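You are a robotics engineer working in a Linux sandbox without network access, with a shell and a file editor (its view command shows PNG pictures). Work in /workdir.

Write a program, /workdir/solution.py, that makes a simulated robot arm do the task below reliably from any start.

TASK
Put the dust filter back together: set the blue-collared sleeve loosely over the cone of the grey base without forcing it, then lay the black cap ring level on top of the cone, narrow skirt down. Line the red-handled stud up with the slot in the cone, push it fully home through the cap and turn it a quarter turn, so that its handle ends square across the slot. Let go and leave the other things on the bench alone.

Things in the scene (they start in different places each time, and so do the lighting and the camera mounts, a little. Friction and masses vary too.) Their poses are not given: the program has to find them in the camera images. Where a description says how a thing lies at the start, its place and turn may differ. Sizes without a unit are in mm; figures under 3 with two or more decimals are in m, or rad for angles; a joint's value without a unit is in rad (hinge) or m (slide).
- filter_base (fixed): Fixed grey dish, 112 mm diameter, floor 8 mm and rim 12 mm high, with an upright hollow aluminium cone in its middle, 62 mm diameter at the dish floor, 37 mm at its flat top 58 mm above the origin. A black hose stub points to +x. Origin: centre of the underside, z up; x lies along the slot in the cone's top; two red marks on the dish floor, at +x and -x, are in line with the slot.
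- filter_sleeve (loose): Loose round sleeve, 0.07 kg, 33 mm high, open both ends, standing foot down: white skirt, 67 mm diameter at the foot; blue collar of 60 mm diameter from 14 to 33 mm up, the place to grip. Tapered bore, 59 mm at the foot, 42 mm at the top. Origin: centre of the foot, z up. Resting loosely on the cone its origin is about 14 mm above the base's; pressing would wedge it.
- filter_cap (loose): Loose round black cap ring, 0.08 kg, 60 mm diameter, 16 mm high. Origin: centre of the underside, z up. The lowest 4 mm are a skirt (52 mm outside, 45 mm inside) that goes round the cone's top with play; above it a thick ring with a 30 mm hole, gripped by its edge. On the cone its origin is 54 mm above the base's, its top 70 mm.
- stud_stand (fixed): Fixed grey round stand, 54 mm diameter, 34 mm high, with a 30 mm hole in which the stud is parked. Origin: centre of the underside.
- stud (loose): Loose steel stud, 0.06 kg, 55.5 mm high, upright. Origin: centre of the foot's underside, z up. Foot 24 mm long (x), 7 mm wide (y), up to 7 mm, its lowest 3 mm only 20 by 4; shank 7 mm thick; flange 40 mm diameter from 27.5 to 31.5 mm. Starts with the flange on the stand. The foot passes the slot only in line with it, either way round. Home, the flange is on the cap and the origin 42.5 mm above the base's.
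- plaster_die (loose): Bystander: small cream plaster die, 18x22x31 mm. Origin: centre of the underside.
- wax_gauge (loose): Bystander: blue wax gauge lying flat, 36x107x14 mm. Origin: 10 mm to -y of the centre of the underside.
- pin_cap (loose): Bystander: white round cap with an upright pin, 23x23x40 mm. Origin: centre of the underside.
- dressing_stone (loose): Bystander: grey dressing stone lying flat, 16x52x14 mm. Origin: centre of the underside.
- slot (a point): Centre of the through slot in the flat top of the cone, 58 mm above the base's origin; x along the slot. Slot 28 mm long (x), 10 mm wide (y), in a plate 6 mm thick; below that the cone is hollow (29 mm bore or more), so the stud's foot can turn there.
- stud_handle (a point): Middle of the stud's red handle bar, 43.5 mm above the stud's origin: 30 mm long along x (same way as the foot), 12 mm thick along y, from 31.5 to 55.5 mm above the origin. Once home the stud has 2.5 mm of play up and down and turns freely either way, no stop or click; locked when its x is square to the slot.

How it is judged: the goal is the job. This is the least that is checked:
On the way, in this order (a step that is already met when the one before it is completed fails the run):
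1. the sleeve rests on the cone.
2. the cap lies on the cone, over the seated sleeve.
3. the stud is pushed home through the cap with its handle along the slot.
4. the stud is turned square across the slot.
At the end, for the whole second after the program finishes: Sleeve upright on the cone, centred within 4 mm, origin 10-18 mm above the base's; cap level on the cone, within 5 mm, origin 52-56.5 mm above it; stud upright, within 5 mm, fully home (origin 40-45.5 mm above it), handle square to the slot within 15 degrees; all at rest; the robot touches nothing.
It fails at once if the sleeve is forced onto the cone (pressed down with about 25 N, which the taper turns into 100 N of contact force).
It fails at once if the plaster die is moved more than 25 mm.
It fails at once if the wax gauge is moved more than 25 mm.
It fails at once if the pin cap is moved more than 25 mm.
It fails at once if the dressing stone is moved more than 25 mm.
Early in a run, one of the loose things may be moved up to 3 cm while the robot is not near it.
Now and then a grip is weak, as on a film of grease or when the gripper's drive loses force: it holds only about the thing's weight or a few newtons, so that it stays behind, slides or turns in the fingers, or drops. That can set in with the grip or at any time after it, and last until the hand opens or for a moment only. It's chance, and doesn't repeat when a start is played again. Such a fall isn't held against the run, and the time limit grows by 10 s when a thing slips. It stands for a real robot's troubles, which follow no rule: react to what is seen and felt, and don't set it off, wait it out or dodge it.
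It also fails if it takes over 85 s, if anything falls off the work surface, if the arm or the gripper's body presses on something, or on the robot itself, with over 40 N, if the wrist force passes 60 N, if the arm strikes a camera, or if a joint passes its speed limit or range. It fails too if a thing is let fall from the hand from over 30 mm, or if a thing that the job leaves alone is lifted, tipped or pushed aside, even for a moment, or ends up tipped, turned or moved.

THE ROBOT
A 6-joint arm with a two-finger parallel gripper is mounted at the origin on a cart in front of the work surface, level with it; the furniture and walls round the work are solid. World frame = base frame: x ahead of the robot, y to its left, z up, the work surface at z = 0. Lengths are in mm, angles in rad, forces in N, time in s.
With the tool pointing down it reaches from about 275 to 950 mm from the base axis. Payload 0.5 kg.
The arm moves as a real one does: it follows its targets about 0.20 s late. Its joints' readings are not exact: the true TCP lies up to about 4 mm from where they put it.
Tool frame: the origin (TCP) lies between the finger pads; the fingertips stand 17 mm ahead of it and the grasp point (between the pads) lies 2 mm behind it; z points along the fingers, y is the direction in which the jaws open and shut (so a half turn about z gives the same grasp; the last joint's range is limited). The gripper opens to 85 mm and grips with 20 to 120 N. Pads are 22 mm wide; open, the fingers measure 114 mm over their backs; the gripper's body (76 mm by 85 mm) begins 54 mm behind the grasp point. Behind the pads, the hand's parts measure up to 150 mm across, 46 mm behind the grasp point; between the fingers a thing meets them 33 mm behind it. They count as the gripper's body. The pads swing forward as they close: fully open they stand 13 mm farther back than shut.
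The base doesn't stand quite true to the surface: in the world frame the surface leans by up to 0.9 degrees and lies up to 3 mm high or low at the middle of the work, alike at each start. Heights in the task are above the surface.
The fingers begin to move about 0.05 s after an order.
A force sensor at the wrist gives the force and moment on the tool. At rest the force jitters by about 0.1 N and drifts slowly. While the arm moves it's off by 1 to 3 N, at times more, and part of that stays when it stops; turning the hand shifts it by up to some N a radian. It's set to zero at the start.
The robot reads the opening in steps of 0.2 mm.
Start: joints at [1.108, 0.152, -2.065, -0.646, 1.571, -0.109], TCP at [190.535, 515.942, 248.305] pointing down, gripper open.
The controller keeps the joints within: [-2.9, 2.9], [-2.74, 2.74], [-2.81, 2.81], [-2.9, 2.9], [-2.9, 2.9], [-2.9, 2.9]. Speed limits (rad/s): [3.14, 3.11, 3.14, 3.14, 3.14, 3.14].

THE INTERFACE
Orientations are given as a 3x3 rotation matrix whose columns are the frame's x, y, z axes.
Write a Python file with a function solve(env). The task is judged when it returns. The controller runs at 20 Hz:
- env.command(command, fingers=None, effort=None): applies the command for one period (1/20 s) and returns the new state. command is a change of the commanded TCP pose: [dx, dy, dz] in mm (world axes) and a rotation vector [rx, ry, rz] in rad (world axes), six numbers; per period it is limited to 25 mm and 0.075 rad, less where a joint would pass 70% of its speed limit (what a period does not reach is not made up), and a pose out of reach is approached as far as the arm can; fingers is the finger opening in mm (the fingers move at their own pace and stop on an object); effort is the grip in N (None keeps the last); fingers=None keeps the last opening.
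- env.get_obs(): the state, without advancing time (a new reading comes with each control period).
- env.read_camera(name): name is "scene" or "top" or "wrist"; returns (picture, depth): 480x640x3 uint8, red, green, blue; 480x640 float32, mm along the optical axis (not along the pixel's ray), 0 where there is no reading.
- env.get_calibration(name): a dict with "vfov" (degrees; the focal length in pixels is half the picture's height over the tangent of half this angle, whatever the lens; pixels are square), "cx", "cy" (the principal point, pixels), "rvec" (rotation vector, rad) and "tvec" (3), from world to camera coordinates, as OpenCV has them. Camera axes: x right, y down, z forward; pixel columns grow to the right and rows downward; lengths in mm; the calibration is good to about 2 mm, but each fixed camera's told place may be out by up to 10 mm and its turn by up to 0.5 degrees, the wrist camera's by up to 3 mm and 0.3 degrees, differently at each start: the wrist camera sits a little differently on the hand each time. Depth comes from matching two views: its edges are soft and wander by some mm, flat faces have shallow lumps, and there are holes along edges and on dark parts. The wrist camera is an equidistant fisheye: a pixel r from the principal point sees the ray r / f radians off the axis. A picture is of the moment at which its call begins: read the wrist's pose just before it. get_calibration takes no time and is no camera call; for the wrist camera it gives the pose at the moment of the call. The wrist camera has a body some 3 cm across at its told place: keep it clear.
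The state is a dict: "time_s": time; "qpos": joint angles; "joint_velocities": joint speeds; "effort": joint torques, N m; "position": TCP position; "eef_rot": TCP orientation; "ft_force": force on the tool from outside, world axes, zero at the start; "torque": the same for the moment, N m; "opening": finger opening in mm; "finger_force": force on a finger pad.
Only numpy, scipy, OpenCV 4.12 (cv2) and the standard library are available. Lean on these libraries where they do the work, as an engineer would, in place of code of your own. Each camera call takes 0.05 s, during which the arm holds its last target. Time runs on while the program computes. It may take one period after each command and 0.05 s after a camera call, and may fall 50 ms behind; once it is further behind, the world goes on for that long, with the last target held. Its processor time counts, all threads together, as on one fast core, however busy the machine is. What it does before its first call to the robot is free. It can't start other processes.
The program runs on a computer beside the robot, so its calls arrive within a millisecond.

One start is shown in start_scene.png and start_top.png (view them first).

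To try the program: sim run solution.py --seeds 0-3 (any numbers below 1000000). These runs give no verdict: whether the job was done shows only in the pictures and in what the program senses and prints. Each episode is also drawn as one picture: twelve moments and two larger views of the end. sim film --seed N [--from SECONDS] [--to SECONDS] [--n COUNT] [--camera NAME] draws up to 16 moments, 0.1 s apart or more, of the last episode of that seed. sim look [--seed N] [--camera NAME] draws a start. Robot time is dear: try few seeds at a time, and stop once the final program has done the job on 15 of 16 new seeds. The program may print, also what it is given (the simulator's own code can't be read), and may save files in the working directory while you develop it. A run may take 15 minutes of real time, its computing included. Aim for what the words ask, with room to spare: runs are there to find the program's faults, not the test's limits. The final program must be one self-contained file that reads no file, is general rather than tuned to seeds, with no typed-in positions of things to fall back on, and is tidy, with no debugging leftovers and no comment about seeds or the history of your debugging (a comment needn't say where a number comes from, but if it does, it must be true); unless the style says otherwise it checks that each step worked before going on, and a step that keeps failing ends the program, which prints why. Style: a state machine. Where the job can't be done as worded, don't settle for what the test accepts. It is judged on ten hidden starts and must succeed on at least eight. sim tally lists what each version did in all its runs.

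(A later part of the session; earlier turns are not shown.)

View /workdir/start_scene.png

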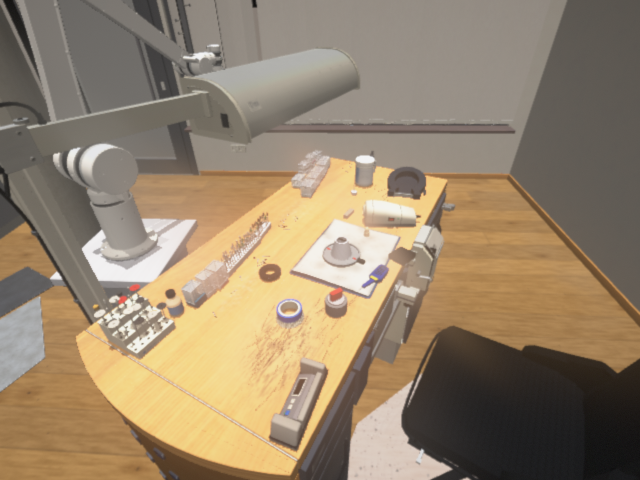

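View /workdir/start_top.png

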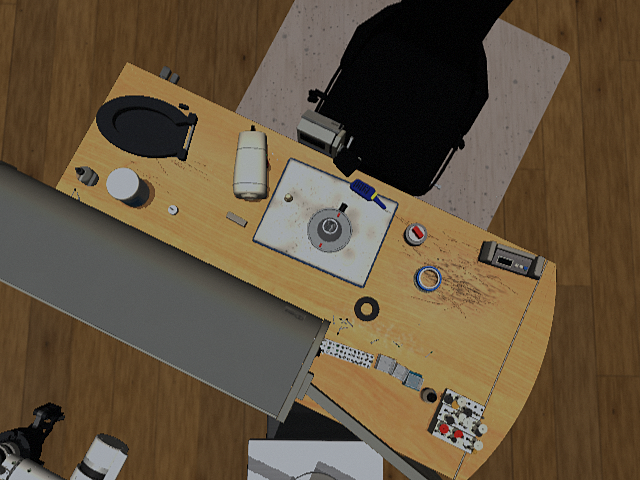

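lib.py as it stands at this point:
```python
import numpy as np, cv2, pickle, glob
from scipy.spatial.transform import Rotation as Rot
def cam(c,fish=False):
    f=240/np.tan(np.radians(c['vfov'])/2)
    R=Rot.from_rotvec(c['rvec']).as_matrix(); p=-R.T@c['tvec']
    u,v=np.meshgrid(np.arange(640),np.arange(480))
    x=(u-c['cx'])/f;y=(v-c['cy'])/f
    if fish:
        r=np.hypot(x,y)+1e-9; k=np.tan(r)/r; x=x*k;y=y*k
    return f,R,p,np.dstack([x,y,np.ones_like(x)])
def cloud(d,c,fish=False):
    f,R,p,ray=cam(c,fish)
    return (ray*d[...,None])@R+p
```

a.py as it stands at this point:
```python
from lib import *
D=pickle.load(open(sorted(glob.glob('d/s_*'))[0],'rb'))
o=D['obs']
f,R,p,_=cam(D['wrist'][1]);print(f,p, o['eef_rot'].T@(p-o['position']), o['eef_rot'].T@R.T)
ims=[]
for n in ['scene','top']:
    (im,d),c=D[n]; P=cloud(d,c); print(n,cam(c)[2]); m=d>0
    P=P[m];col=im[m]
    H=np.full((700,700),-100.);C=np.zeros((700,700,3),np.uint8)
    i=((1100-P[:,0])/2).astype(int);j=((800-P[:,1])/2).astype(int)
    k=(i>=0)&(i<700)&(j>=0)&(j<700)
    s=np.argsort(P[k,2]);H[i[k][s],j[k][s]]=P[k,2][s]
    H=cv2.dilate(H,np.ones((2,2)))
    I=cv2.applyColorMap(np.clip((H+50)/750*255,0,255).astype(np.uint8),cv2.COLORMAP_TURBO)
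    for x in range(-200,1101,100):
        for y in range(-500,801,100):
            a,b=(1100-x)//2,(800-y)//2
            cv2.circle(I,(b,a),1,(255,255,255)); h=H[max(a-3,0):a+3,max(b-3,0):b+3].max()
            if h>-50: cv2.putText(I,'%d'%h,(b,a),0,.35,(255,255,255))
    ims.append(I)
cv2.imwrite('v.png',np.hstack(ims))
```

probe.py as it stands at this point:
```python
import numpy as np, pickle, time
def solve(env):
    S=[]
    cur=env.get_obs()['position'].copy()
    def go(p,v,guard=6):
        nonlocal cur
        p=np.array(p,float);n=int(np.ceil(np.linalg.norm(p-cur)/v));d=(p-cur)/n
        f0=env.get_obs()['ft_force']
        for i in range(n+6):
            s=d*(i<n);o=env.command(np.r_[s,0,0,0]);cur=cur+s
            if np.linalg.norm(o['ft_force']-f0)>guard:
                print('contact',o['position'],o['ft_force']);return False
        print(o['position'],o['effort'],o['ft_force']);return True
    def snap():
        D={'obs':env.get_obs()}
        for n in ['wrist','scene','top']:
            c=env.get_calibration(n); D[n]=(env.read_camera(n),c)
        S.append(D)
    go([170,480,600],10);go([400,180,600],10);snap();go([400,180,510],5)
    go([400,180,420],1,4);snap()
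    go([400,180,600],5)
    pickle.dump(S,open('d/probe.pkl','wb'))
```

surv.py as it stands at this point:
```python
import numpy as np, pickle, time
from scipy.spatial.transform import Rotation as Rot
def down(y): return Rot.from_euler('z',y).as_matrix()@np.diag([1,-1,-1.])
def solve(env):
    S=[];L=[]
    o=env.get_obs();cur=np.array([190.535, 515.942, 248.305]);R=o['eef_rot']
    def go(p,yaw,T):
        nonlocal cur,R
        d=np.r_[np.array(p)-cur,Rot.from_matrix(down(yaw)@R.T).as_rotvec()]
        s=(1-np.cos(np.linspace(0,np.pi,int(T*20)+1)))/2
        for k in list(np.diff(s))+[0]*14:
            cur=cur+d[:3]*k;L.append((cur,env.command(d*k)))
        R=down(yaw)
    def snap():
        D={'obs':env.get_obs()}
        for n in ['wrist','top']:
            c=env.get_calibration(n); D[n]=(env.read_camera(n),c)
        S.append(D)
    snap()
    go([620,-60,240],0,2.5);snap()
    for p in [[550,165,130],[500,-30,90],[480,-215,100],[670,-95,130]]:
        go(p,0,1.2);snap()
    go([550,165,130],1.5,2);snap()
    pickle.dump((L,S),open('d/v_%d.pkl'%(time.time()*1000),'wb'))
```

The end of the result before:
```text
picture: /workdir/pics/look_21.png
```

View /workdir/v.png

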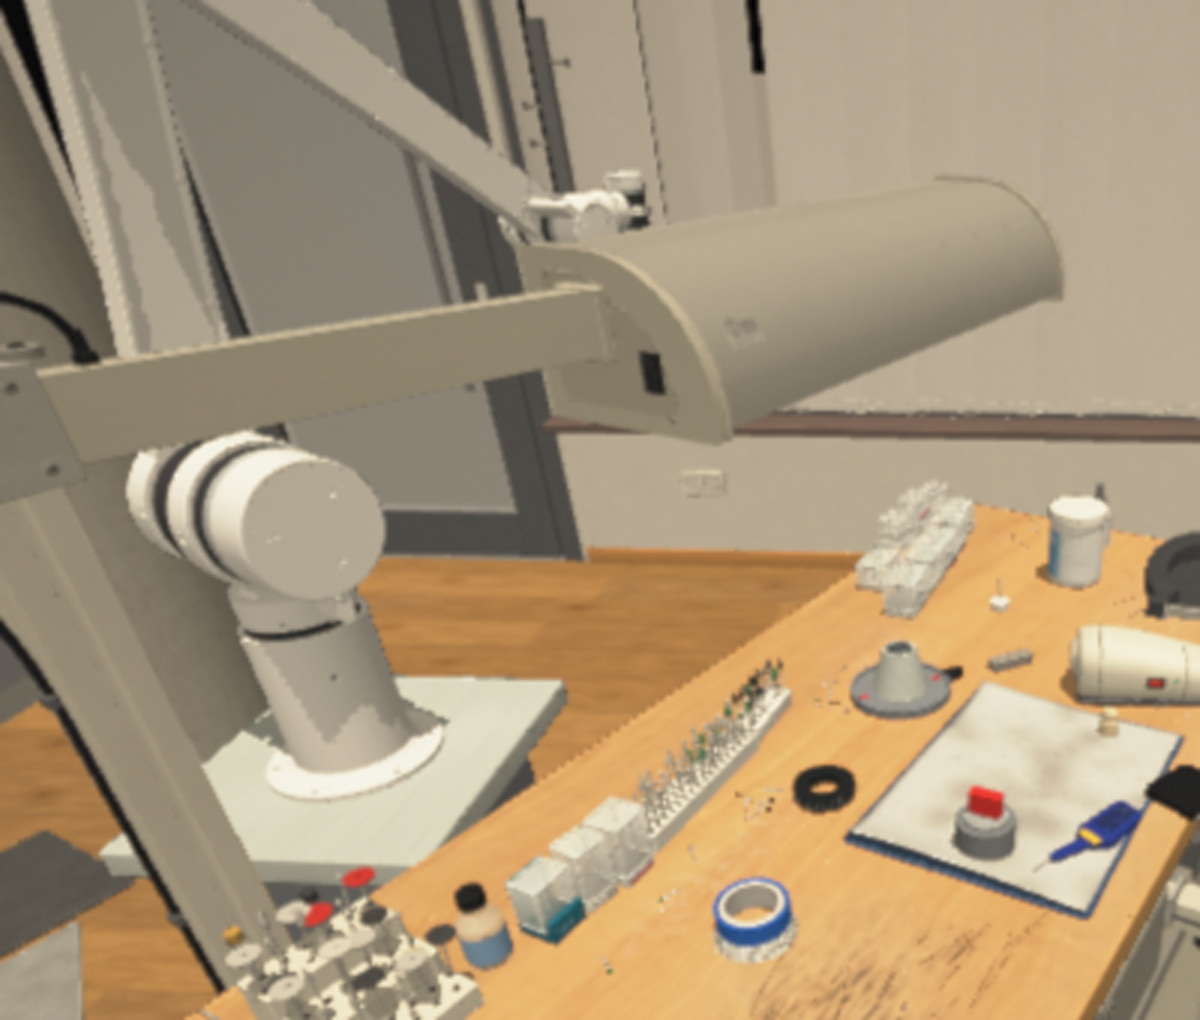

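```bash
cd /workdir; cat > a.py <<'E'
from lib import *
np.set_printoptions(precision=1,suppress=True,linewidth=150)
L,S=pickle.load(open('d/kin.pkl','rb'));S2=pickle.load(open('d/probe.pkl','rb'))
def plot(A,col,x0,x1,y0,y1,s=1.):
    W,H=int((x1-x0)*s),int((y1-y0)*s);I=np.full((H,W,3),255,np.uint8)
    for x in range(x0,x1,50):
        cv2.line(I,(int((x-x0)*s),0),(int((x-x0)*s),H),(220,220,220));cv2.putText(I,str(x),(int((x-x0)*s),10),0,.35,(0,0,0))
    for y in range(y0,y1,50):
        cv2.line(I,(0,int((y1-y)*s)),(W,int((y1-y)*s)),(220,220,220));cv2.putText(I,str(y),(0,int((y1-y)*s)),0,.35,(0,0,0))
    j=((A[:,0]-x0)*s).astype(int);i=((y1-A[:,1])*s).astype(int);k=(i>=0)&(i<H)&(j>=0)&(j<W);I[i[k],j[k]]=col[k]
    return I
def pts(D):
    P=[];C=[]
    for n,cc in [('scene',(255,0,0)),('top',(0,0,255)),('wrist',(0,150,0))]:
        (im,d),c=D[n];p=cloud(d,c,n=='wrist')[d>0];P.append(p);C.append(np.tile(cc,(len(p),1)))
    return np.vstack(P),np.vstack(C)
if __name__=='__main__':
  P,C=pts(S[0]);k=P[:,2]>380
  a=plot(P[k][:,:2],C[k],0,500,-400,200,1.2)
  u=np.array([.591,.807,0]);n=np.array([.807,-.591,0]);k=abs(P@n-246)<50
  b=plot(np.c_[P@u,P[:,2]][k],C[k],-250,300,0,600,1.2)
  r=[]
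  D=S[0];P,C=pts(D);P=P@Rot.from_euler('z',D['obs']['qpos'][0]).as_matrix();k=(abs(P[:,1])<150)&(P[:,2]>200)
  r.append(plot(P[k][:,[0,2]],C[k],-100,650,200,800,1.2))
  cv2.imwrite('v.png',np.hstack([a,b]+r))
E
python a.py; sim film --seed 1 --from 1.7 --to 1.72 --n 1 --camera top
```

View /workdir/v.png

```text
picture: /workdir/pics/part_0_1.png
```

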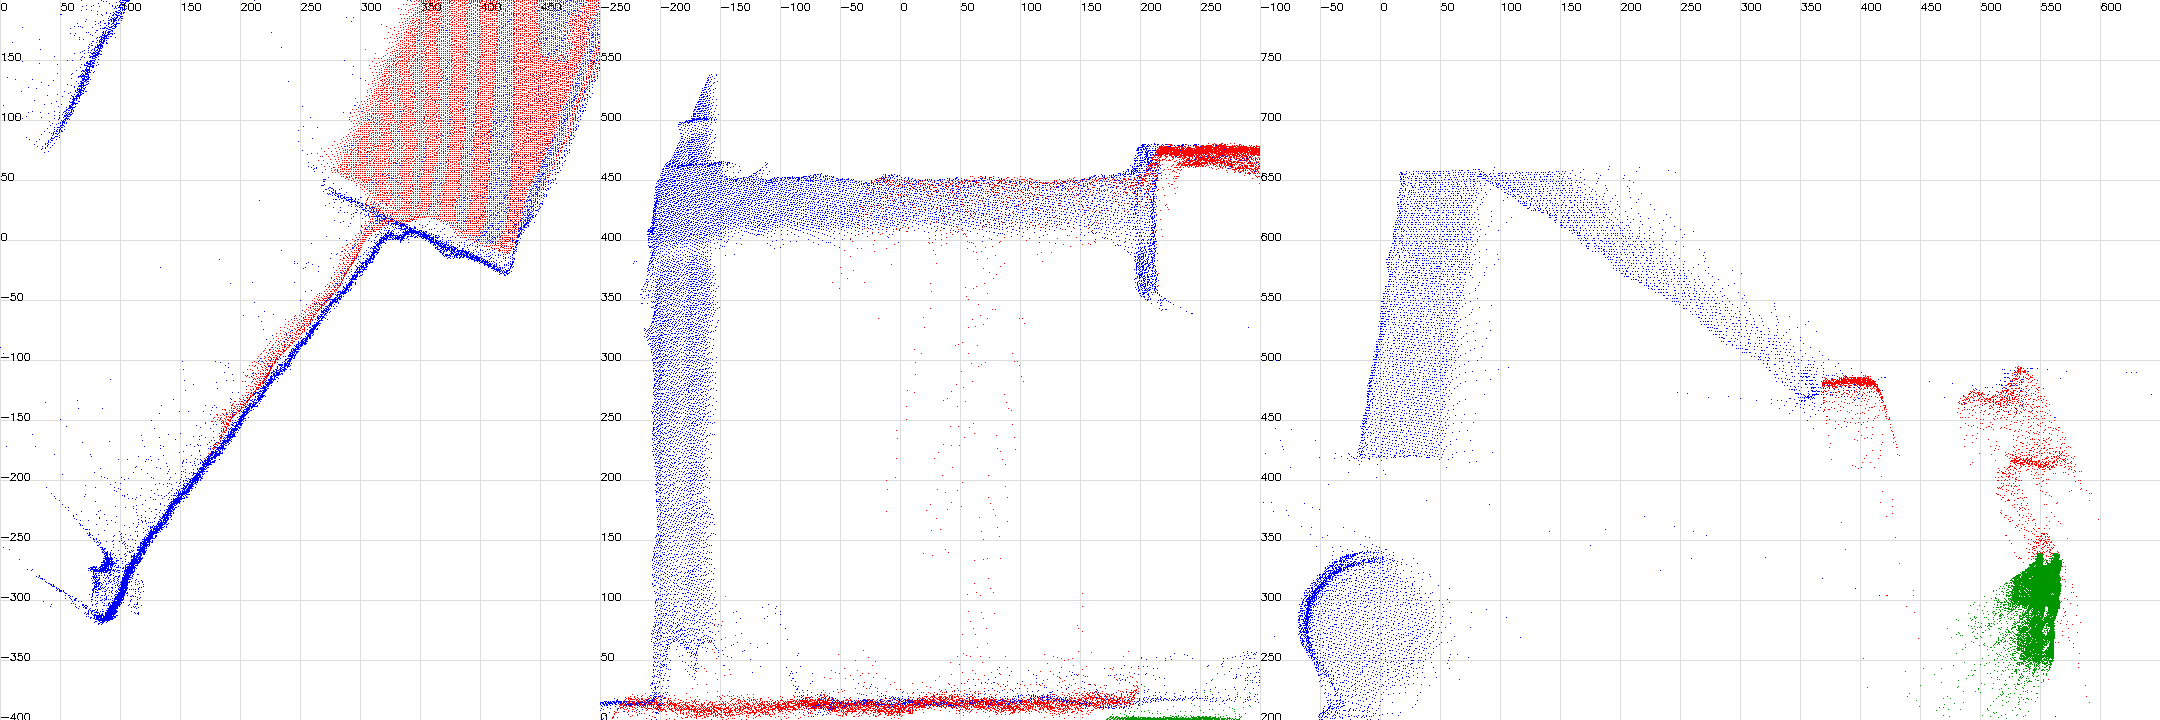

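```bash
cd /workdir; cat > probe.py <<'E'
import numpy as np, pickle, time
from scipy.spatial.transform import Rotation as Rot
def solve(env):
    S=[]
    cur=np.array([190.535, 515.942, 248.305])
    def go(p,v,guard=9,rz=0,w=0):
        nonlocal cur
        p=np.array(p,float);n=int(np.ceil(np.linalg.norm(p-cur)/v));d=(p-cur)/n
        f0=env.get_obs()['ft_force']
        for i in range(n+w):
            s=d*(i<n);o=env.command(np.r_[s,0,0,rz/n*(i<n)],0);cur=cur+s
            if np.linalg.norm(o['ft_force']-f0)>guard:
                print('contact',o['time_s'],o['position'].round(1),(o['ft_force']-f0).round(1),o['torque'].round(2))
                s=o['position']-cur-d*8;cur=cur+s
                print('   ',[np.linalg.norm(env.command(np.r_[s*(k==0),0,0,0])['ft_force']-f0).round(1).item() for k in range(6)])
                return False
        return True
    def snap():
        D={'obs':env.get_obs()}
        for n in ['wrist','scene','top']:
            c=env.get_calibration(n); D[n]=(env.read_camera(n),c)
        S.append(D);pickle.dump(S,open('d/probe2.pkl','wb'))
    def probe(a,b):
        assert go(a,6,w=8)
        if go(b,1.2,2.5,w=4):print('free',a,b)
        go(a,8,99)
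    go([170,480,540],15);go([400,100,540],10,20,-1.217-.63,w=8)
    u=np.array([.591,.807,0]);n=np.array([.807,-.591,0]);z=np.array([0,0,1.])
    probe([305,5,520],[305,5,440]);snap()
    for s in [100,20]: probe(u*s+n*238+z*520,u*s+n*238+z*440)
    snap()
    go(u*20+n*330+z*520,8)
    for s in [20,100,180]: probe(u*s+n*330+z*430,u*s+n*240+z*430)
    go(u*300+n*330+z*430,3,4)
    probe(u*300+n*238+z*430,u*170+n*238+z*430)
    go(u*300+n*160+z*430,3,4,w=3)
    if go(u*100+n*160+z*430,2,3):
        probe(u*100+n*160+z*430,u*100+n*240+z*430)
E
sim run probe.py --seeds 0-0
```

```text
seed 0: ran (52.95 s)
  peaks (forces smoothed over 0.04 s; joint_speed as a share of its limit): {'wrist_N': 34.64, 'joint_speed': 0.24}
  printed:
    contact 8.05 [305.1   5.  457.2] [-9.2  2.4 11.7] [ 0.06  1.74 -0.09]
        [12.5, 7.8, 0.6, 0.3, 0.3, 0.8]
    contact 12.85 [251.2 -60.  457.5] [-7.   3.6  9.8] [ 0.4   1.29 -0.09]
        [14.2, 9.0, 0.6, 0.5, 0.7, 0.4]
    contact 17.45 [ 203.9 -124.6  457.6] [-5.6  4.9  8.9] [ 0.73  0.94 -0.09]
        [14.5, 9.1, 1.0, 0.9, 0.5, 0.3]
    contact 23.2 [ 222.3 -138.   430.1] [ 22.3 -18.3 -10.5] [-3.57 -4.08 -0.17]
        [38.9, 31.1, 5.2, 0.6, 0.6, 0.5]
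    contact 28.05 [271.4 -74.9 430.1] [ 25.1 -14.4 -10.9] [-2.88 -4.54 -0.21]
        [37.9, 31.8, 6.2, 0.5, 0.6, 0.4]
    contact 32.8 [320.5 -11.7 430.1] [ 24.2 -10.6 -10.5] [-2.13 -4.47 -0.25]
        [33.0, 29.5, 7.9, 1.2, 0.3, 0.2]
    contact 40.5 [318.9  32.7 430.1] [12.5  6.8 -4.5] [ 0.88 -2.26 -0.03]
        [25.8, 23.7, 9.8, 0.8, 0.1, 0.4]
    contact 51.0 [236.2 -49.  429.9] [-18.1  11.2   8.8] [ 1.67  3.12 -0.17]
        [32.6, 25.7, 5.3, 1.1, 0.5, 0.7]
seed 0 drawn, picture: /workdir/pics/film_5_0.png
1 run
```

```bash
cd /workdir; cat > b.py <<'E'
from a import *
S3=pickle.load(open('d/probe2.pkl','rb'))
r=[]
for D in [S[0],S[1],S2[1],S3[0],S3[1]]:
  P,C=pts(D);P=P@Rot.from_euler('z',D['obs']['qpos'][0]).as_matrix();k=(abs(P[:,1])<200)&(P[:,2]>200)&(P[:,0]<220)|(P[:,2]>500)
  r.append(plot(P[k][:,[1,2]],C[k],-200,200,200,900,1.))
r=np.hstack(r)
t=np.hstack([S2[1]['top'][0][0],S3[0]['top'][0][0],S3[1]['scene'][0][0]])[...,::-1]
cv2.imwrite('v.png',np.vstack([r,cv2.resize(t,(2000,500))]))
E
python b.py
```

View /workdir/v.png

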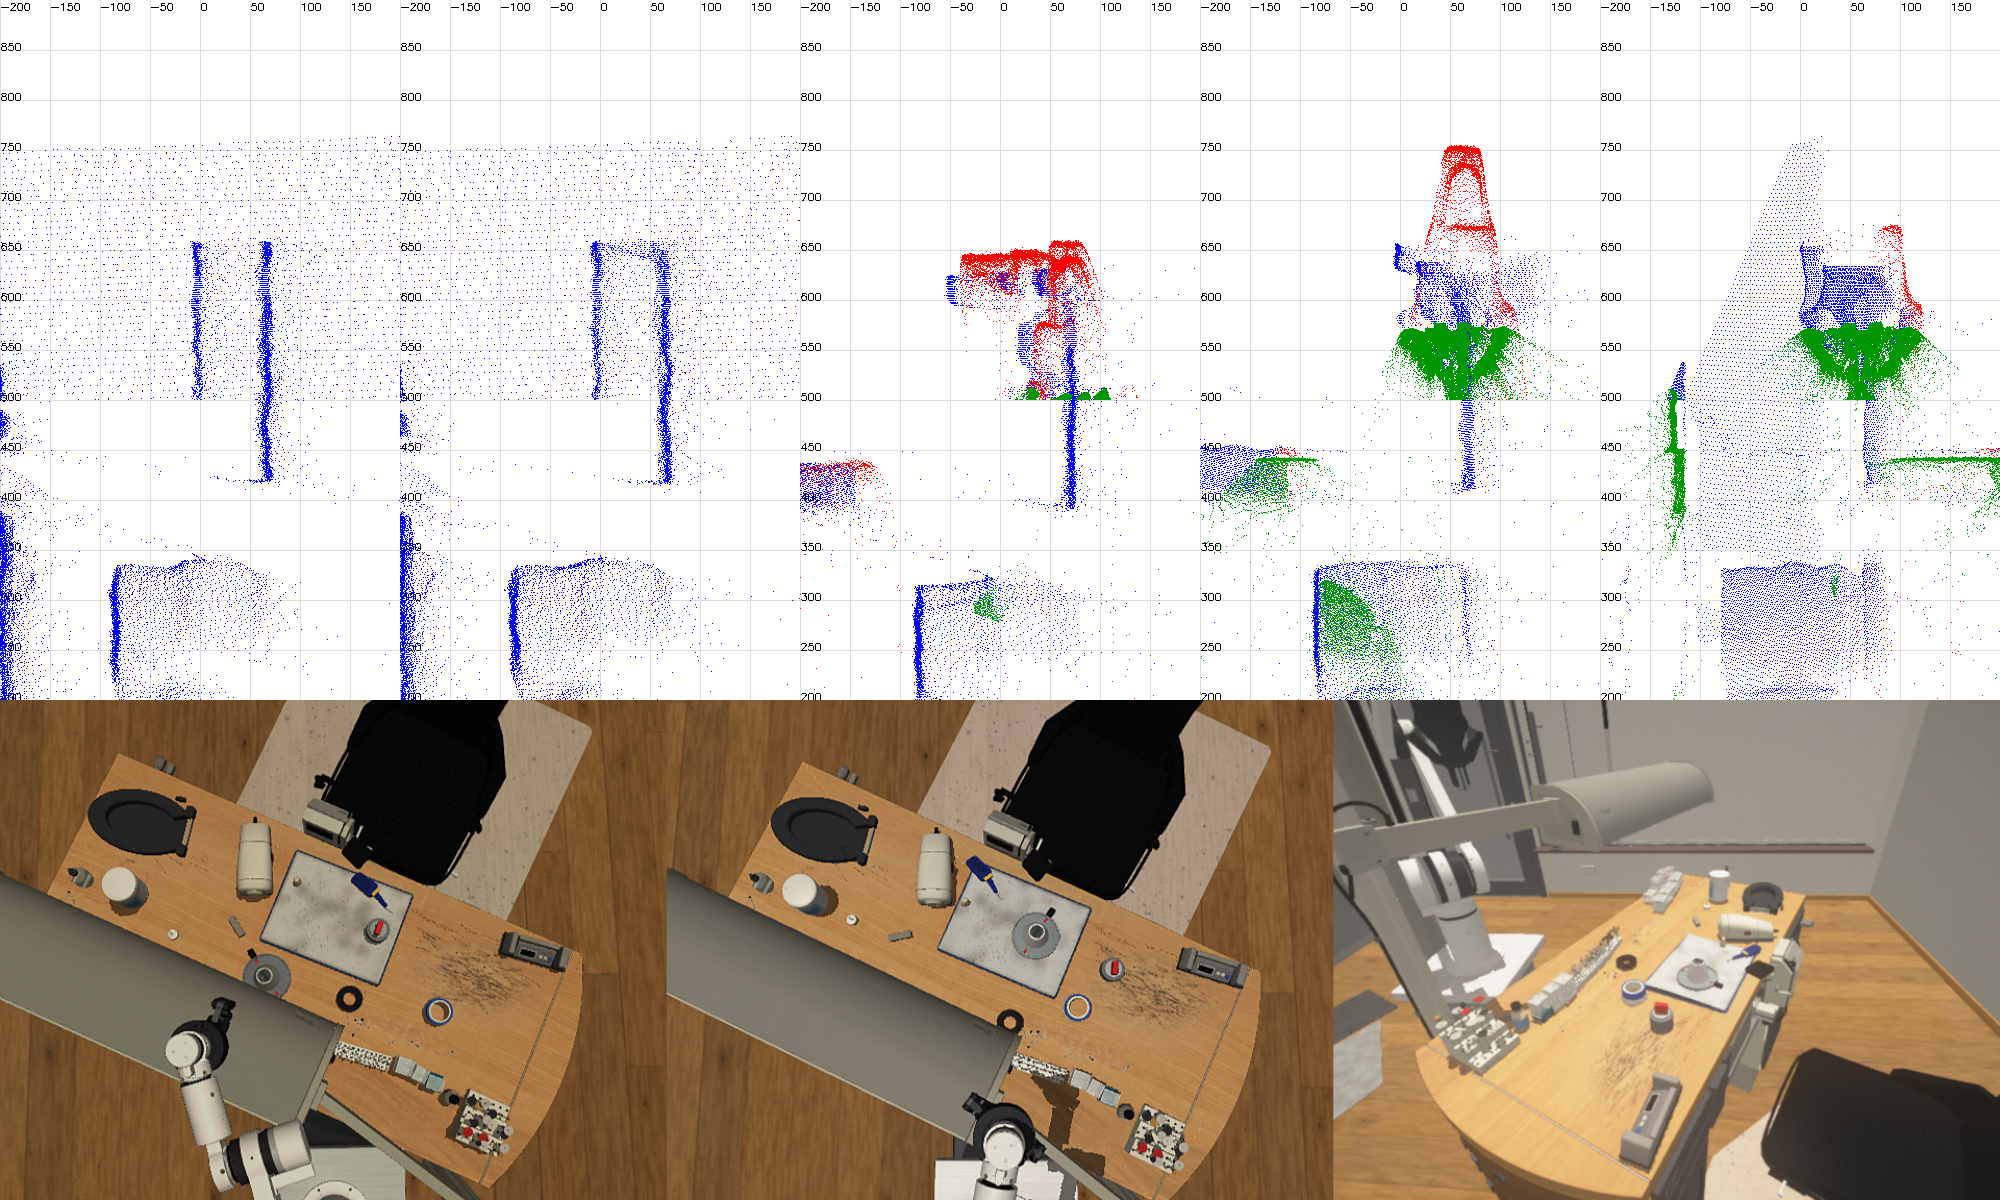

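```bash
cd /workdir; cat > clr.py <<'E'
from lib import *
np.set_printoptions(precision=0,suppress=True,linewidth=170)
u=np.array([.591,.807,0]);n=np.array([.807,-.591,0])
B=np.array([u*s+n*t+[0,0,z] for s in np.arange(-170,211,10) for t in (230,253) for z in (395,441)])
def clr(p,tilt=0,fat=False):
    az=np.arctan2(p[1],p[0])-np.arcsin(60/np.hypot(*p[:2]));r=np.sqrt(p[0]**2+p[1]**2-3600)
    w=np.array([r+197.4*np.sin(tilt)-153*np.cos(tilt),p[2]+197.4*np.cos(tilt)+153*np.sin(tilt)]);s=np.array([0,259.6]);d=np.linalg.norm(w-s)
    a=np.arccos((436.7**2+d*d-409.65**2)/(2*436.7*d))+np.arctan2(w[1]-s[1],w[0]);e=s+436.7*np.array([np.cos(a),np.sin(a)])
    Q=B@Rot.from_euler('z',az).as_matrix();o=[]
    for a,b,h,l0,l1 in ([(s,e,58,-60,105),(e,w,42,-55,30)] if fat else [(s,e,38,62,102),(e,w,28,-8,25)])+[(w,w+[1,0],38,-55,90)]:
        X=Q[:,[0,2]]-a;t=np.clip(X@(b-a)/((b-a)@(b-a)),0,1);dd=np.linalg.norm(X-np.outer(t,b-a),axis=1)-h
        dl=np.maximum(l0-Q[:,1],Q[:,1]-l1)
        o.append(np.where(dl>0,np.hypot(np.maximum(dd,0),dl),dd).min())
    return o
if __name__=='__main__':
  print(clr([445,175,240]),clr([455,162,240]))
  ys=range(200,-401,-50)
  for z,t in [(12,0),(12,.25),(60,0),(130,0),(200,0)]:
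    print('z',z,'tilt',t,list(ys))
    for x in range(780,419,-40):print(x,' '.join('%4d/%-4d'%(min(clr([x,y,z],t)),min(clr([x,y,z],t,True))) for y in ys))
E
python clr.py
```

```text
[np.float64(252.66201659286529), np.float64(35.780783733996934), np.float64(-24.55382620910558)] [np.float64(249.1294190372508), np.float64(26.08391071539856), np.float64(-34.142118820383494)]
z 12 tilt 0 [200, 150, 100, 50, 0, -50, -100, -150, -200, -250, -300, -350, -400]
780   50/-56    41/-56    40/-57    24/-57     4/-57   -10/-57   -21/-57   -32/-57   -37/-57   -37/-57   -28/-57   -37/-57   -32/-52 
740   53/-37    40/-37    37/-40    29/-43    15/-47     6/-52    -4/-57   -13/-57   -25/-57   -37/-57   -36/-57   -27/-51   -37/-57 
700   51/-14    35/-21    29/-23    29/-31    32/-35    21/-36    11/-41     1/-47   -10/-51   -21/-57   -34/-57   -33/-57   -29/-49 
660   46/1      27/-5     17/-8     16/-16    28/-20    35/-25    25/-27    13/-32     3/-38    -8/-43   -19/-50   -32/-57   -31/-52 
620   39/1      20/-6      2/-11     0/-13    15/-7     29/-11    36/-16    25/-21    14/-24     3/-30    -7/-35   -20/-42   -32/-52 
580   34/0       8/-23   -15/-29   -12/-31     2/-15    15/0      28/-4     35/-8     24/-13    13/-18     2/-22    -8/-28   -22/-42 
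540   36/-16     9/-41   -21/-41   -26/-40   -15/-29     0/-13    13/0      27/0      32/-3     22/-6     11/-10     0/-20   -13/-33 
500   41/-33    13/-41   -27/-41   -27/-41   -27/-41   -15/-33     0/-16    12/0      26/6      29/4      19/0       7/-12    -5/-25 
460   48/1      17/-40    -9/-40   -26/-41   -27/-41   -27/-41   -19/-33    -3/-17    10/-3     24/10     24/4      13/-6      1/-18 
420   56/9      25/-25     7/-40    -5/-41   -24/-41   -26/-41   -27/-41   -20/-34    -5/-20     7/-7     19/0      18/-1      7/-12 
z 12 tilt 0.25 [200, 150, 100, 50, 0, -50, -100, -150, -200, -250, -300, -350, -400]
780   47/-56    39/-56    39/-57    24/-57     4/-57   -24/-57   -34/-56   -35/-57   -34/-57   -30/-57   -33/-57   -27/-48    -8/-28 
740   55/-48    46/-47    44/-49    25/-51     7/-55     0/-57   -13/-57   -23/-57   -36/-57   -35/-57   -27/-55   -37/-57   -33/-53 
700   59/-22    46/-27    42/-29    38/-36    27/-39    16/-41     6/-46    -5/-52   -17/-57   -29/-57   -34/-57   -32/-52   -34/-57 
660   58/-3     41/-9     35/-11    34/-18    43/-22    33/-26    22/-29    10/-35     0/-42   -13/-48   -26/-56   -36/-56   -33/-53 
620   53/11     33/7      23/3      21/-2     33/-6     46/-10    37/-15    25/-21    13/-25     0/-32   -11/-39   -25/-48   -35/-57 
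580   46/7      25/-1      7/-6      5/-8     19/6      33/2      47/0      38/-5     26/-11    13/-17     1/-23   -11/-31   -26/-47 
540   40/5      13/-18   -11/-25    -9/-28     5/-8     18/3      32/10     46/6      37/1      25/-2     13/-9      0/-20   -15/-35 
500   41/-12    13/-38   -22/-41   -26/-40   -15/-29     1/-13    16/2      30/16     45/14     36/10     23/3       9/-10    -5/-25 
460   48/1      17/-39   -25/-41   -26/-41   -25/-39   -18/-32    -2/-16    13/0      28/14     43/23     31/11     18/-1      3/-16 
420   56/9      23/-40   -10/-40   -27/-41   -25/-41   -27/-41   -22/-36    -5/-19     9/-4     24/9      37/18     25/5      11/-8  
z 60 tilt 0 [200, 150, 100, 50, 0, -50, -100, -150, -200, -250, -300, -350, -400]
780   57/-31    49/-31    47/-37    34/-36    23/-41    13/-46     3/-51    -6/-55   -19/-57   -30/-57   -34/-57   -31/-51   -35/-57 
740   58/-10    46/-11    43/-14    42/-17    43/-22    32/-27    22/-33    11/-36     0/-44   -12/-50   -25/-57   -37/-57   -34/-55 
700   54/8      38/4      33/1      32/-4     40/-8     49/-9     39/-15    27/-21    16/-26     3/-33    -9/-41   -22/-49   -37/-57 
660   48/16     28/9      18/4      17/3      28/7      40/3      52/0      42/-5     30/-11    18/-17     5/-24    -7/-32   -21/-42 
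620   38/1      20/-7      0/-13     0/-15    13/0      25/11     38/11     51/7      43/2      32/-2     19/-8      6/-16    -8/-28 
580   32/-3      6/-27   -20/-34   -17/-36    -3/-21     8/-5     22/7      36/20     49/16     43/11     31/5      18/-1      3/-16 
540   36/-23     9/-41   -27/-41   -25/-41   -26/-40   -10/-24     4/-11    18/4      33/18     47/24     42/19     28/8      14/-5  
500   41/-39    13/-41   -25/-41   -27/-41   -27/-41   -27/-41   -14/-31     0/-14    14/0      29/15     44/29     37/17     23/3   
460   48/1      17/-40     0/-41   -14/-40   -27/-41   -26/-41   -26/-41   -22/-36    -6/-20    10/-3     25/8      39/19     31/11  
420   56/9      35/-9     22/-20     9/-32    -2/-39   -17/-41   -27/-41   -25/-41   -27/-41   -10/-26     4/-14    20/0      34/10  
z 130 tilt 0 [200, 150, 100, 50, 0, -50, -100, -150, -200, -250, -300, -350, -400]
780   71/1      64/0      62/-5     62/-5     56/-9     46/-15    36/-21    24/-26    12/-34     0/-41   -15/-50   -31/-57   -35/-57 
740   70/18     60/15     56/13     56/10     61/7      67/3      56/0      44/-5     32/-13    19/-20     5/-30   -10/-40   -26/-51 
700   65/35     50/32     45/29     44/27     50/23     61/20     71/15     62/11     50/4      37/-1     23/-9      8/-19    -7/-31 
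660   57/27     37/20     29/15     27/13     36/21     48/33     59/32     70/27     66/22     53/15     39/8      25/0       9/-11 
620   45/10     24/1       9/-4      6/-7     18/4      31/16     43/28     56/41     68/38     68/32     55/25     40/17     24/4   
580   35/1       9/-20   -13/-27   -12/-30     0/-17    11/-2     24/9      38/23     51/37     65/49     69/42     54/34     37/17  
540   36/-19     9/-39   -24/-41   -27/-41   -25/-39   -10/-24     4/-11    18/4      32/18     47/33     62/48     66/46     49/29  
500   41/-40    13/-39   -27/-41   -27/-41   -27/-41   -27/-41   -19/-35    -4/-18    11/-2     27/13     43/29     57/41     60/40  
460   39/1      17/-40    -2/-39   -16/-40   -27/-41   -24/-41   -26/-41   -27/-41   -12/-26     5/-8     22/6      38/19     53/33  
420   31/9      29/-10    21/-18    10/-27     0/-34   -12/-40   -27/-41   -24/-41   -19/-36   -18/-33     0/-18    17/-2     34/11  
z 200 tilt 0 [200, 150, 100, 50, 0, -50, -100, -150, -200, -250, -300, -350, -400]
780   89/20     83/19     82/17     83/15     83/12     73/8      62/3      50/-1     37/-10    23/-17     8/-27    -8/-39   -26/-53 
740   88/39     80/38     77/36     77/34     80/31     89/27     84/23     72/18     59/11     45/3      30/-5     14/-16    -3/-29 
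700   83/56     71/55     66/52     65/51     70/49     80/46     89/42     91/37     78/31     64/24     50/15     34/5      17/-6  
660   74/48     58/42     51/37     49/35     56/41     66/51     77/60     87/55     96/50     82/43     68/35     52/26     35/14  
620   62/32     42/24     32/18     30/16     38/24     49/35     61/46     72/57     83/68     94/62     84/54     69/45     51/31  
580   49/14     28/3      10/-3      7/-6     18/4      30/15     42/28     55/40     67/53     80/65     91/73     84/64     66/46  
540   39/2      10/-19   -14/-28   -13/-32    -2/-16     9/-4     21/7      34/20     49/34     63/48     76/62     88/73     79/59  
500   25/-20     0/-39   -27/-41   -27/-41   -26/-40   -13/-30     0/-16    13/0      28/13     43/29     58/44     72/56     85/67  
460    1/1     -35/-39   -35/-41   -35/-40   -35/-40   -35/-41   -26/-40   -10/-24     5/-8     22/8      38/22     54/36     68/49  
420    9/9     -35/-39   -34/-38   -34/-38   -35/-39   -35/-39   -35/-41   -22/-41   -18/-33    -1/-16    16/-1     33/13     50/29
```

```bash
cd /workdir; python - <<'E'
s=open('surv.py').read()
a=s.index("    go([620,-60");b=s.index("    pickle.dump")
s=s[:a]+"""    go([560,380,215],.5,1.5)
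    go([660,80,200],0,1.2);snap()
    go([590,-180,200],-.4,1.0);snap()
    go([620,-70,110],-.3,1.0);snap()
"""+s[b:]
open('surv.py','w').write(s)
E
sim run surv.py --seeds 0-3; cat > c.py <<'E'
from lib import *
np.set_printoptions(precision=2,suppress=True,linewidth=150)
R_=[]
for fn in sorted(glob.glob('d/v_*'))[:2]:
  L,S=pickle.load(open(fn,'rb'))
  A=[]
  for D in S[1:]:
    o=D['obs'];(im,d),c=D['wrist'];f,R,p,_=cam(c);print(o['eef_rot'].T@(p-o['position']), Rot.from_matrix(o['eef_rot'].T@R.T).as_rotvec(degrees=True),c['vfov'],c['cx'],c['cy'])
    P=cloud(d,c,True);H=cv2.applyColorMap(np.clip((P[...,2]+10)/80*255,0,255).astype(np.uint8),cv2.COLORMAP_TURBO);H[d==0]=0
    A.append(np.vstack([im[...,::-1],H]))
  R_.append(np.hstack(A))
cv2.imwrite('v2.png',np.vstack(R_))
for c,o in L[44:150:2]:print(o['time_s'],c,o['position']-c,o['ft_force'])
E
python c.py
```

View /workdir/v2.png

```text
seed 0: ran (9.2 s)
  peaks (forces smoothed over 0.04 s; joint_speed as a share of its limit): {'wrist_N': 1.08, 'joint_speed': 0.2}
seed 1: ran (9.2 s)
  peaks (forces smoothed over 0.04 s; joint_speed as a share of its limit): {'wrist_N': 1.08, 'joint_speed': 0.2}
seed 2: ran (9.2 s)
  peaks (forces smoothed over 0.04 s; joint_speed as a share of its limit): {'wrist_N': 1.08, 'joint_speed': 0.2}
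seed 3: ran (9.2 s)
  peaks (forces smoothed over 0.04 s; joint_speed as a share of its limit): {'wrist_N': 1.08, 'joint_speed': 0.2}
seed 0 drawn, picture: /workdir/pics/film_9_0.png
seed 1 drawn, picture: /workdir/pics/film_9_1.png
seed 2 drawn, picture: /workdir/pics/film_9_2.png
seed 3 drawn, picture: /workdir/pics/film_9_3.png
4 run
[  71.69    4.02 -125.49] [-12.81 -12.83  89.33] 64.39410033265126 310.956347247262 240.83014574246562
[  71.7     4.02 -125.49] [-12.81 -12.83  89.33] 64.39410033265126 310.956347247262 240.83014574246562
[  71.69    4.02 -125.49] [-12.81 -12.83  89.33] 64.39410033265126 310.956347247262 240.83014574246562
[  71.69    4.01 -125.49] [-12.81 -12.83  89.33] 64.39410033265126 310.956347247262 240.83014574246562
[  71.69    4.02 -125.49] [-12.81 -12.83  89.33] 64.39410033265126 310.956347247262 240.83014574246562
[  71.69    4.02 -125.49] [-12.81 -12.83  89.33] 64.39410033265126 310.956347247262 240.83014574246562
2.35 [560.43 378.72 214.94] [-0.6   1.44  0.18] [-2.83 -0.68 -0.09]
2.45 [563.81 368.58 214.43] [-3.59 11.    0.66] [-3.08 -0.41 -0.04]
2.55 [570.33 349.   213.45] [-7.47 26.64  1.64] [-2.98  0.31  0.11]
2.65 [579.56 321.31 212.07] [-12.2   42.59   0.66] [-2.76  0.43  0.43]
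2.75 [590.87 287.4  210.37] [-17.46  55.87   0.37] [-3.32 -0.27  0.77]
2.85 [603.47 249.58 208.48] [-20.76  66.47   1.48] [-2.99 -0.23  0.13]
2.95 [616.53 210.42 206.52] [-22.47  72.82   2.11] [-4.62 -0.67  0.27]
3.05 [629.13 172.6  204.63] [-22.74  74.22   2.23] [-3.92 -1.49 -0.72]
3.15 [640.44 138.69 202.93] [-21.49  70.5    2.44] [-3.6  -0.5   0.29]
3.25 [649.67 111.   201.55] [-19.06  61.87   4.13] [-3.35  0.11 -0.4 ]
3.35 [656.19  91.42 200.57] [-17.13  48.73   2.91] [-5.22 -1.51 -0.48]
3.45 [659.57  81.28 200.06] [-12.63  32.38   1.39] [-4.38 -0.64  0.45]
3.55 [660.  80. 200.] [-6.89 15.17  0.56] [-4.53 -0.66 -0.51]
3.65 [660.  80. 200.] [-3.12  5.73  0.24] [-4.58 -0.61 -0.55]
3.75 [660.  80. 200.] [-1.48  2.36  0.11] [-4.23 -0.03 -0.26]
3.85 [660.  80. 200.] [-0.81  1.35  0.1 ] [-4.69  0.28 -0.33]
3.95 [660.  80. 200.] [-0.48  0.93  0.1 ] [-4.82  0.07 -0.21]
4.05 [660.  80. 200.] [-0.28  0.64  0.08] [-4.94  0.26 -0.1 ]
4.15 [660.  80. 200.] [-0.17  0.4   0.04] [-4.76  0.14 -0.12]
4.35 [659.57  78.4  200.  ] [0.38 1.72 0.01] [-4.99  0.29 -0.03]
4.45 [656.19  65.83 200.  ] [ 3.85 13.5   0.  ] [-5.06  0.39 -0.03]
4.55 [649.75  41.92 200.  ] [10.74 31.78 -0.2 ] [-3.6   1.1   0.51]
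4.65 [640.89   9.02 200.  ] [15.53 49.9  -1.86] [-3.8   0.45 -0.03]
4.75 [630.48 -29.66 200.  ] [18.92 64.29 -1.85] [-4.43  1.02  0.46]
4.85 [619.52 -70.34 200.  ] [21.79 72.98 -1.21] [-4.48  0.92  0.31]
4.95 [ 609.11 -109.02  200.  ] [22.62 74.65 -0.96] [-6.09 -0.16 -0.33]
5.05 [ 600.25 -141.92  200.  ] [21.22 69.03 -0.86] [-6.59  0.17 -0.17]
5.15 [ 593.81 -165.83  200.  ] [17.75 56.62 -0.8 ] [-5.75 -0.17  0.35]
5.25 [ 590.43 -178.4   200.  ] [12.54 38.56 -0.83] [-6.09  0.7  -1.16]
5.35 [ 590. -180.  200.] [ 6.59 18.17 -0.92] [-6.33 -0.79  0.07]
5.45 [ 590. -180.  200.] [ 2.89  6.61 -0.92] [-6.03  0.28 -0.22]
5.55 [ 590. -180.  200.] [ 1.27  2.52 -0.65] [-5.74  0.89  0.05]
5.65 [ 590. -180.  200.] [ 0.69  1.33 -0.3 ] [-6.11  1.13 -0.21]
5.75 [ 590. -180.  200.] [ 0.44  0.9  -0.11] [-6.05  1.35 -0.01]
5.85 [ 590. -180.  200.] [ 0.28  0.62 -0.06] [-6.09  1.13  0.02]
5.95 [ 590. -180.  200.] [ 0.17  0.4  -0.03] [-6.22  1.22 -0.11]
6.15 [ 590.18 -179.32  199.45] [-0.14 -0.56  0.54] [-6.17  1.18  0.03]
6.25 [ 591.63 -174.01  195.1 ] [-1.54 -5.91  4.91] [-6.17  1.3   0.12]
6.35 [ 594.39 -163.89  186.82] [ -3.96 -15.73  13.22] [-6.62  0.48 -0.18]
6.45 [ 598.19 -149.97  175.43] [ -5.66 -24.28  21.78] [-5.84  0.49  0.46]
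6.55 [ 602.65 -133.6   162.04] [ -7.19 -29.56  25.55] [-6.13  1.43  0.74]
6.65 [ 607.35 -116.4   147.96] [ -8.27 -32.13  26.51] [-6.04  0.31  0.11]
6.75 [ 611.81 -100.03  134.57] [ -8.43 -32.1   25.96] [-5.56  0.83  0.28]
6.85 [615.61 -86.11 123.18] [ -7.83 -29.42  23.61] [-5.89  1.35 -0.59]
6.95 [618.37 -75.99 114.9 ] [ -6.46 -24.05  19.18] [-6.7   1.3   0.12]
7.05 [619.82 -70.68 110.55] [ -4.57 -16.38  12.82] [-5.15  1.09 -0.61]
7.15 [620. -70. 110.] [-2.75 -7.79  5.58] [-5.77  1.88 -0.26]
7.25 [620. -70. 110.] [-1.73 -2.91  1.58] [-5.87  0.92 -0.36]
7.35 [620. -70. 110.] [-1.16 -1.12  0.47] [-6.01  0.6   0.06]
7.45 [620. -70. 110.] [-0.9  -0.55  0.25] [-5.79  0.68  0.16]
7.55 [620. -70. 110.] [-0.84 -0.31  0.02] [-5.93  0.62  0.08]
7.65 [620. -70. 110.] [-0.86 -0.14 -0.25] [-5.8   0.6   0.08]
7.75 [620. -70. 110.] [-0.88 -0.01 -0.45] [-5.75  0.49  0.27]
```

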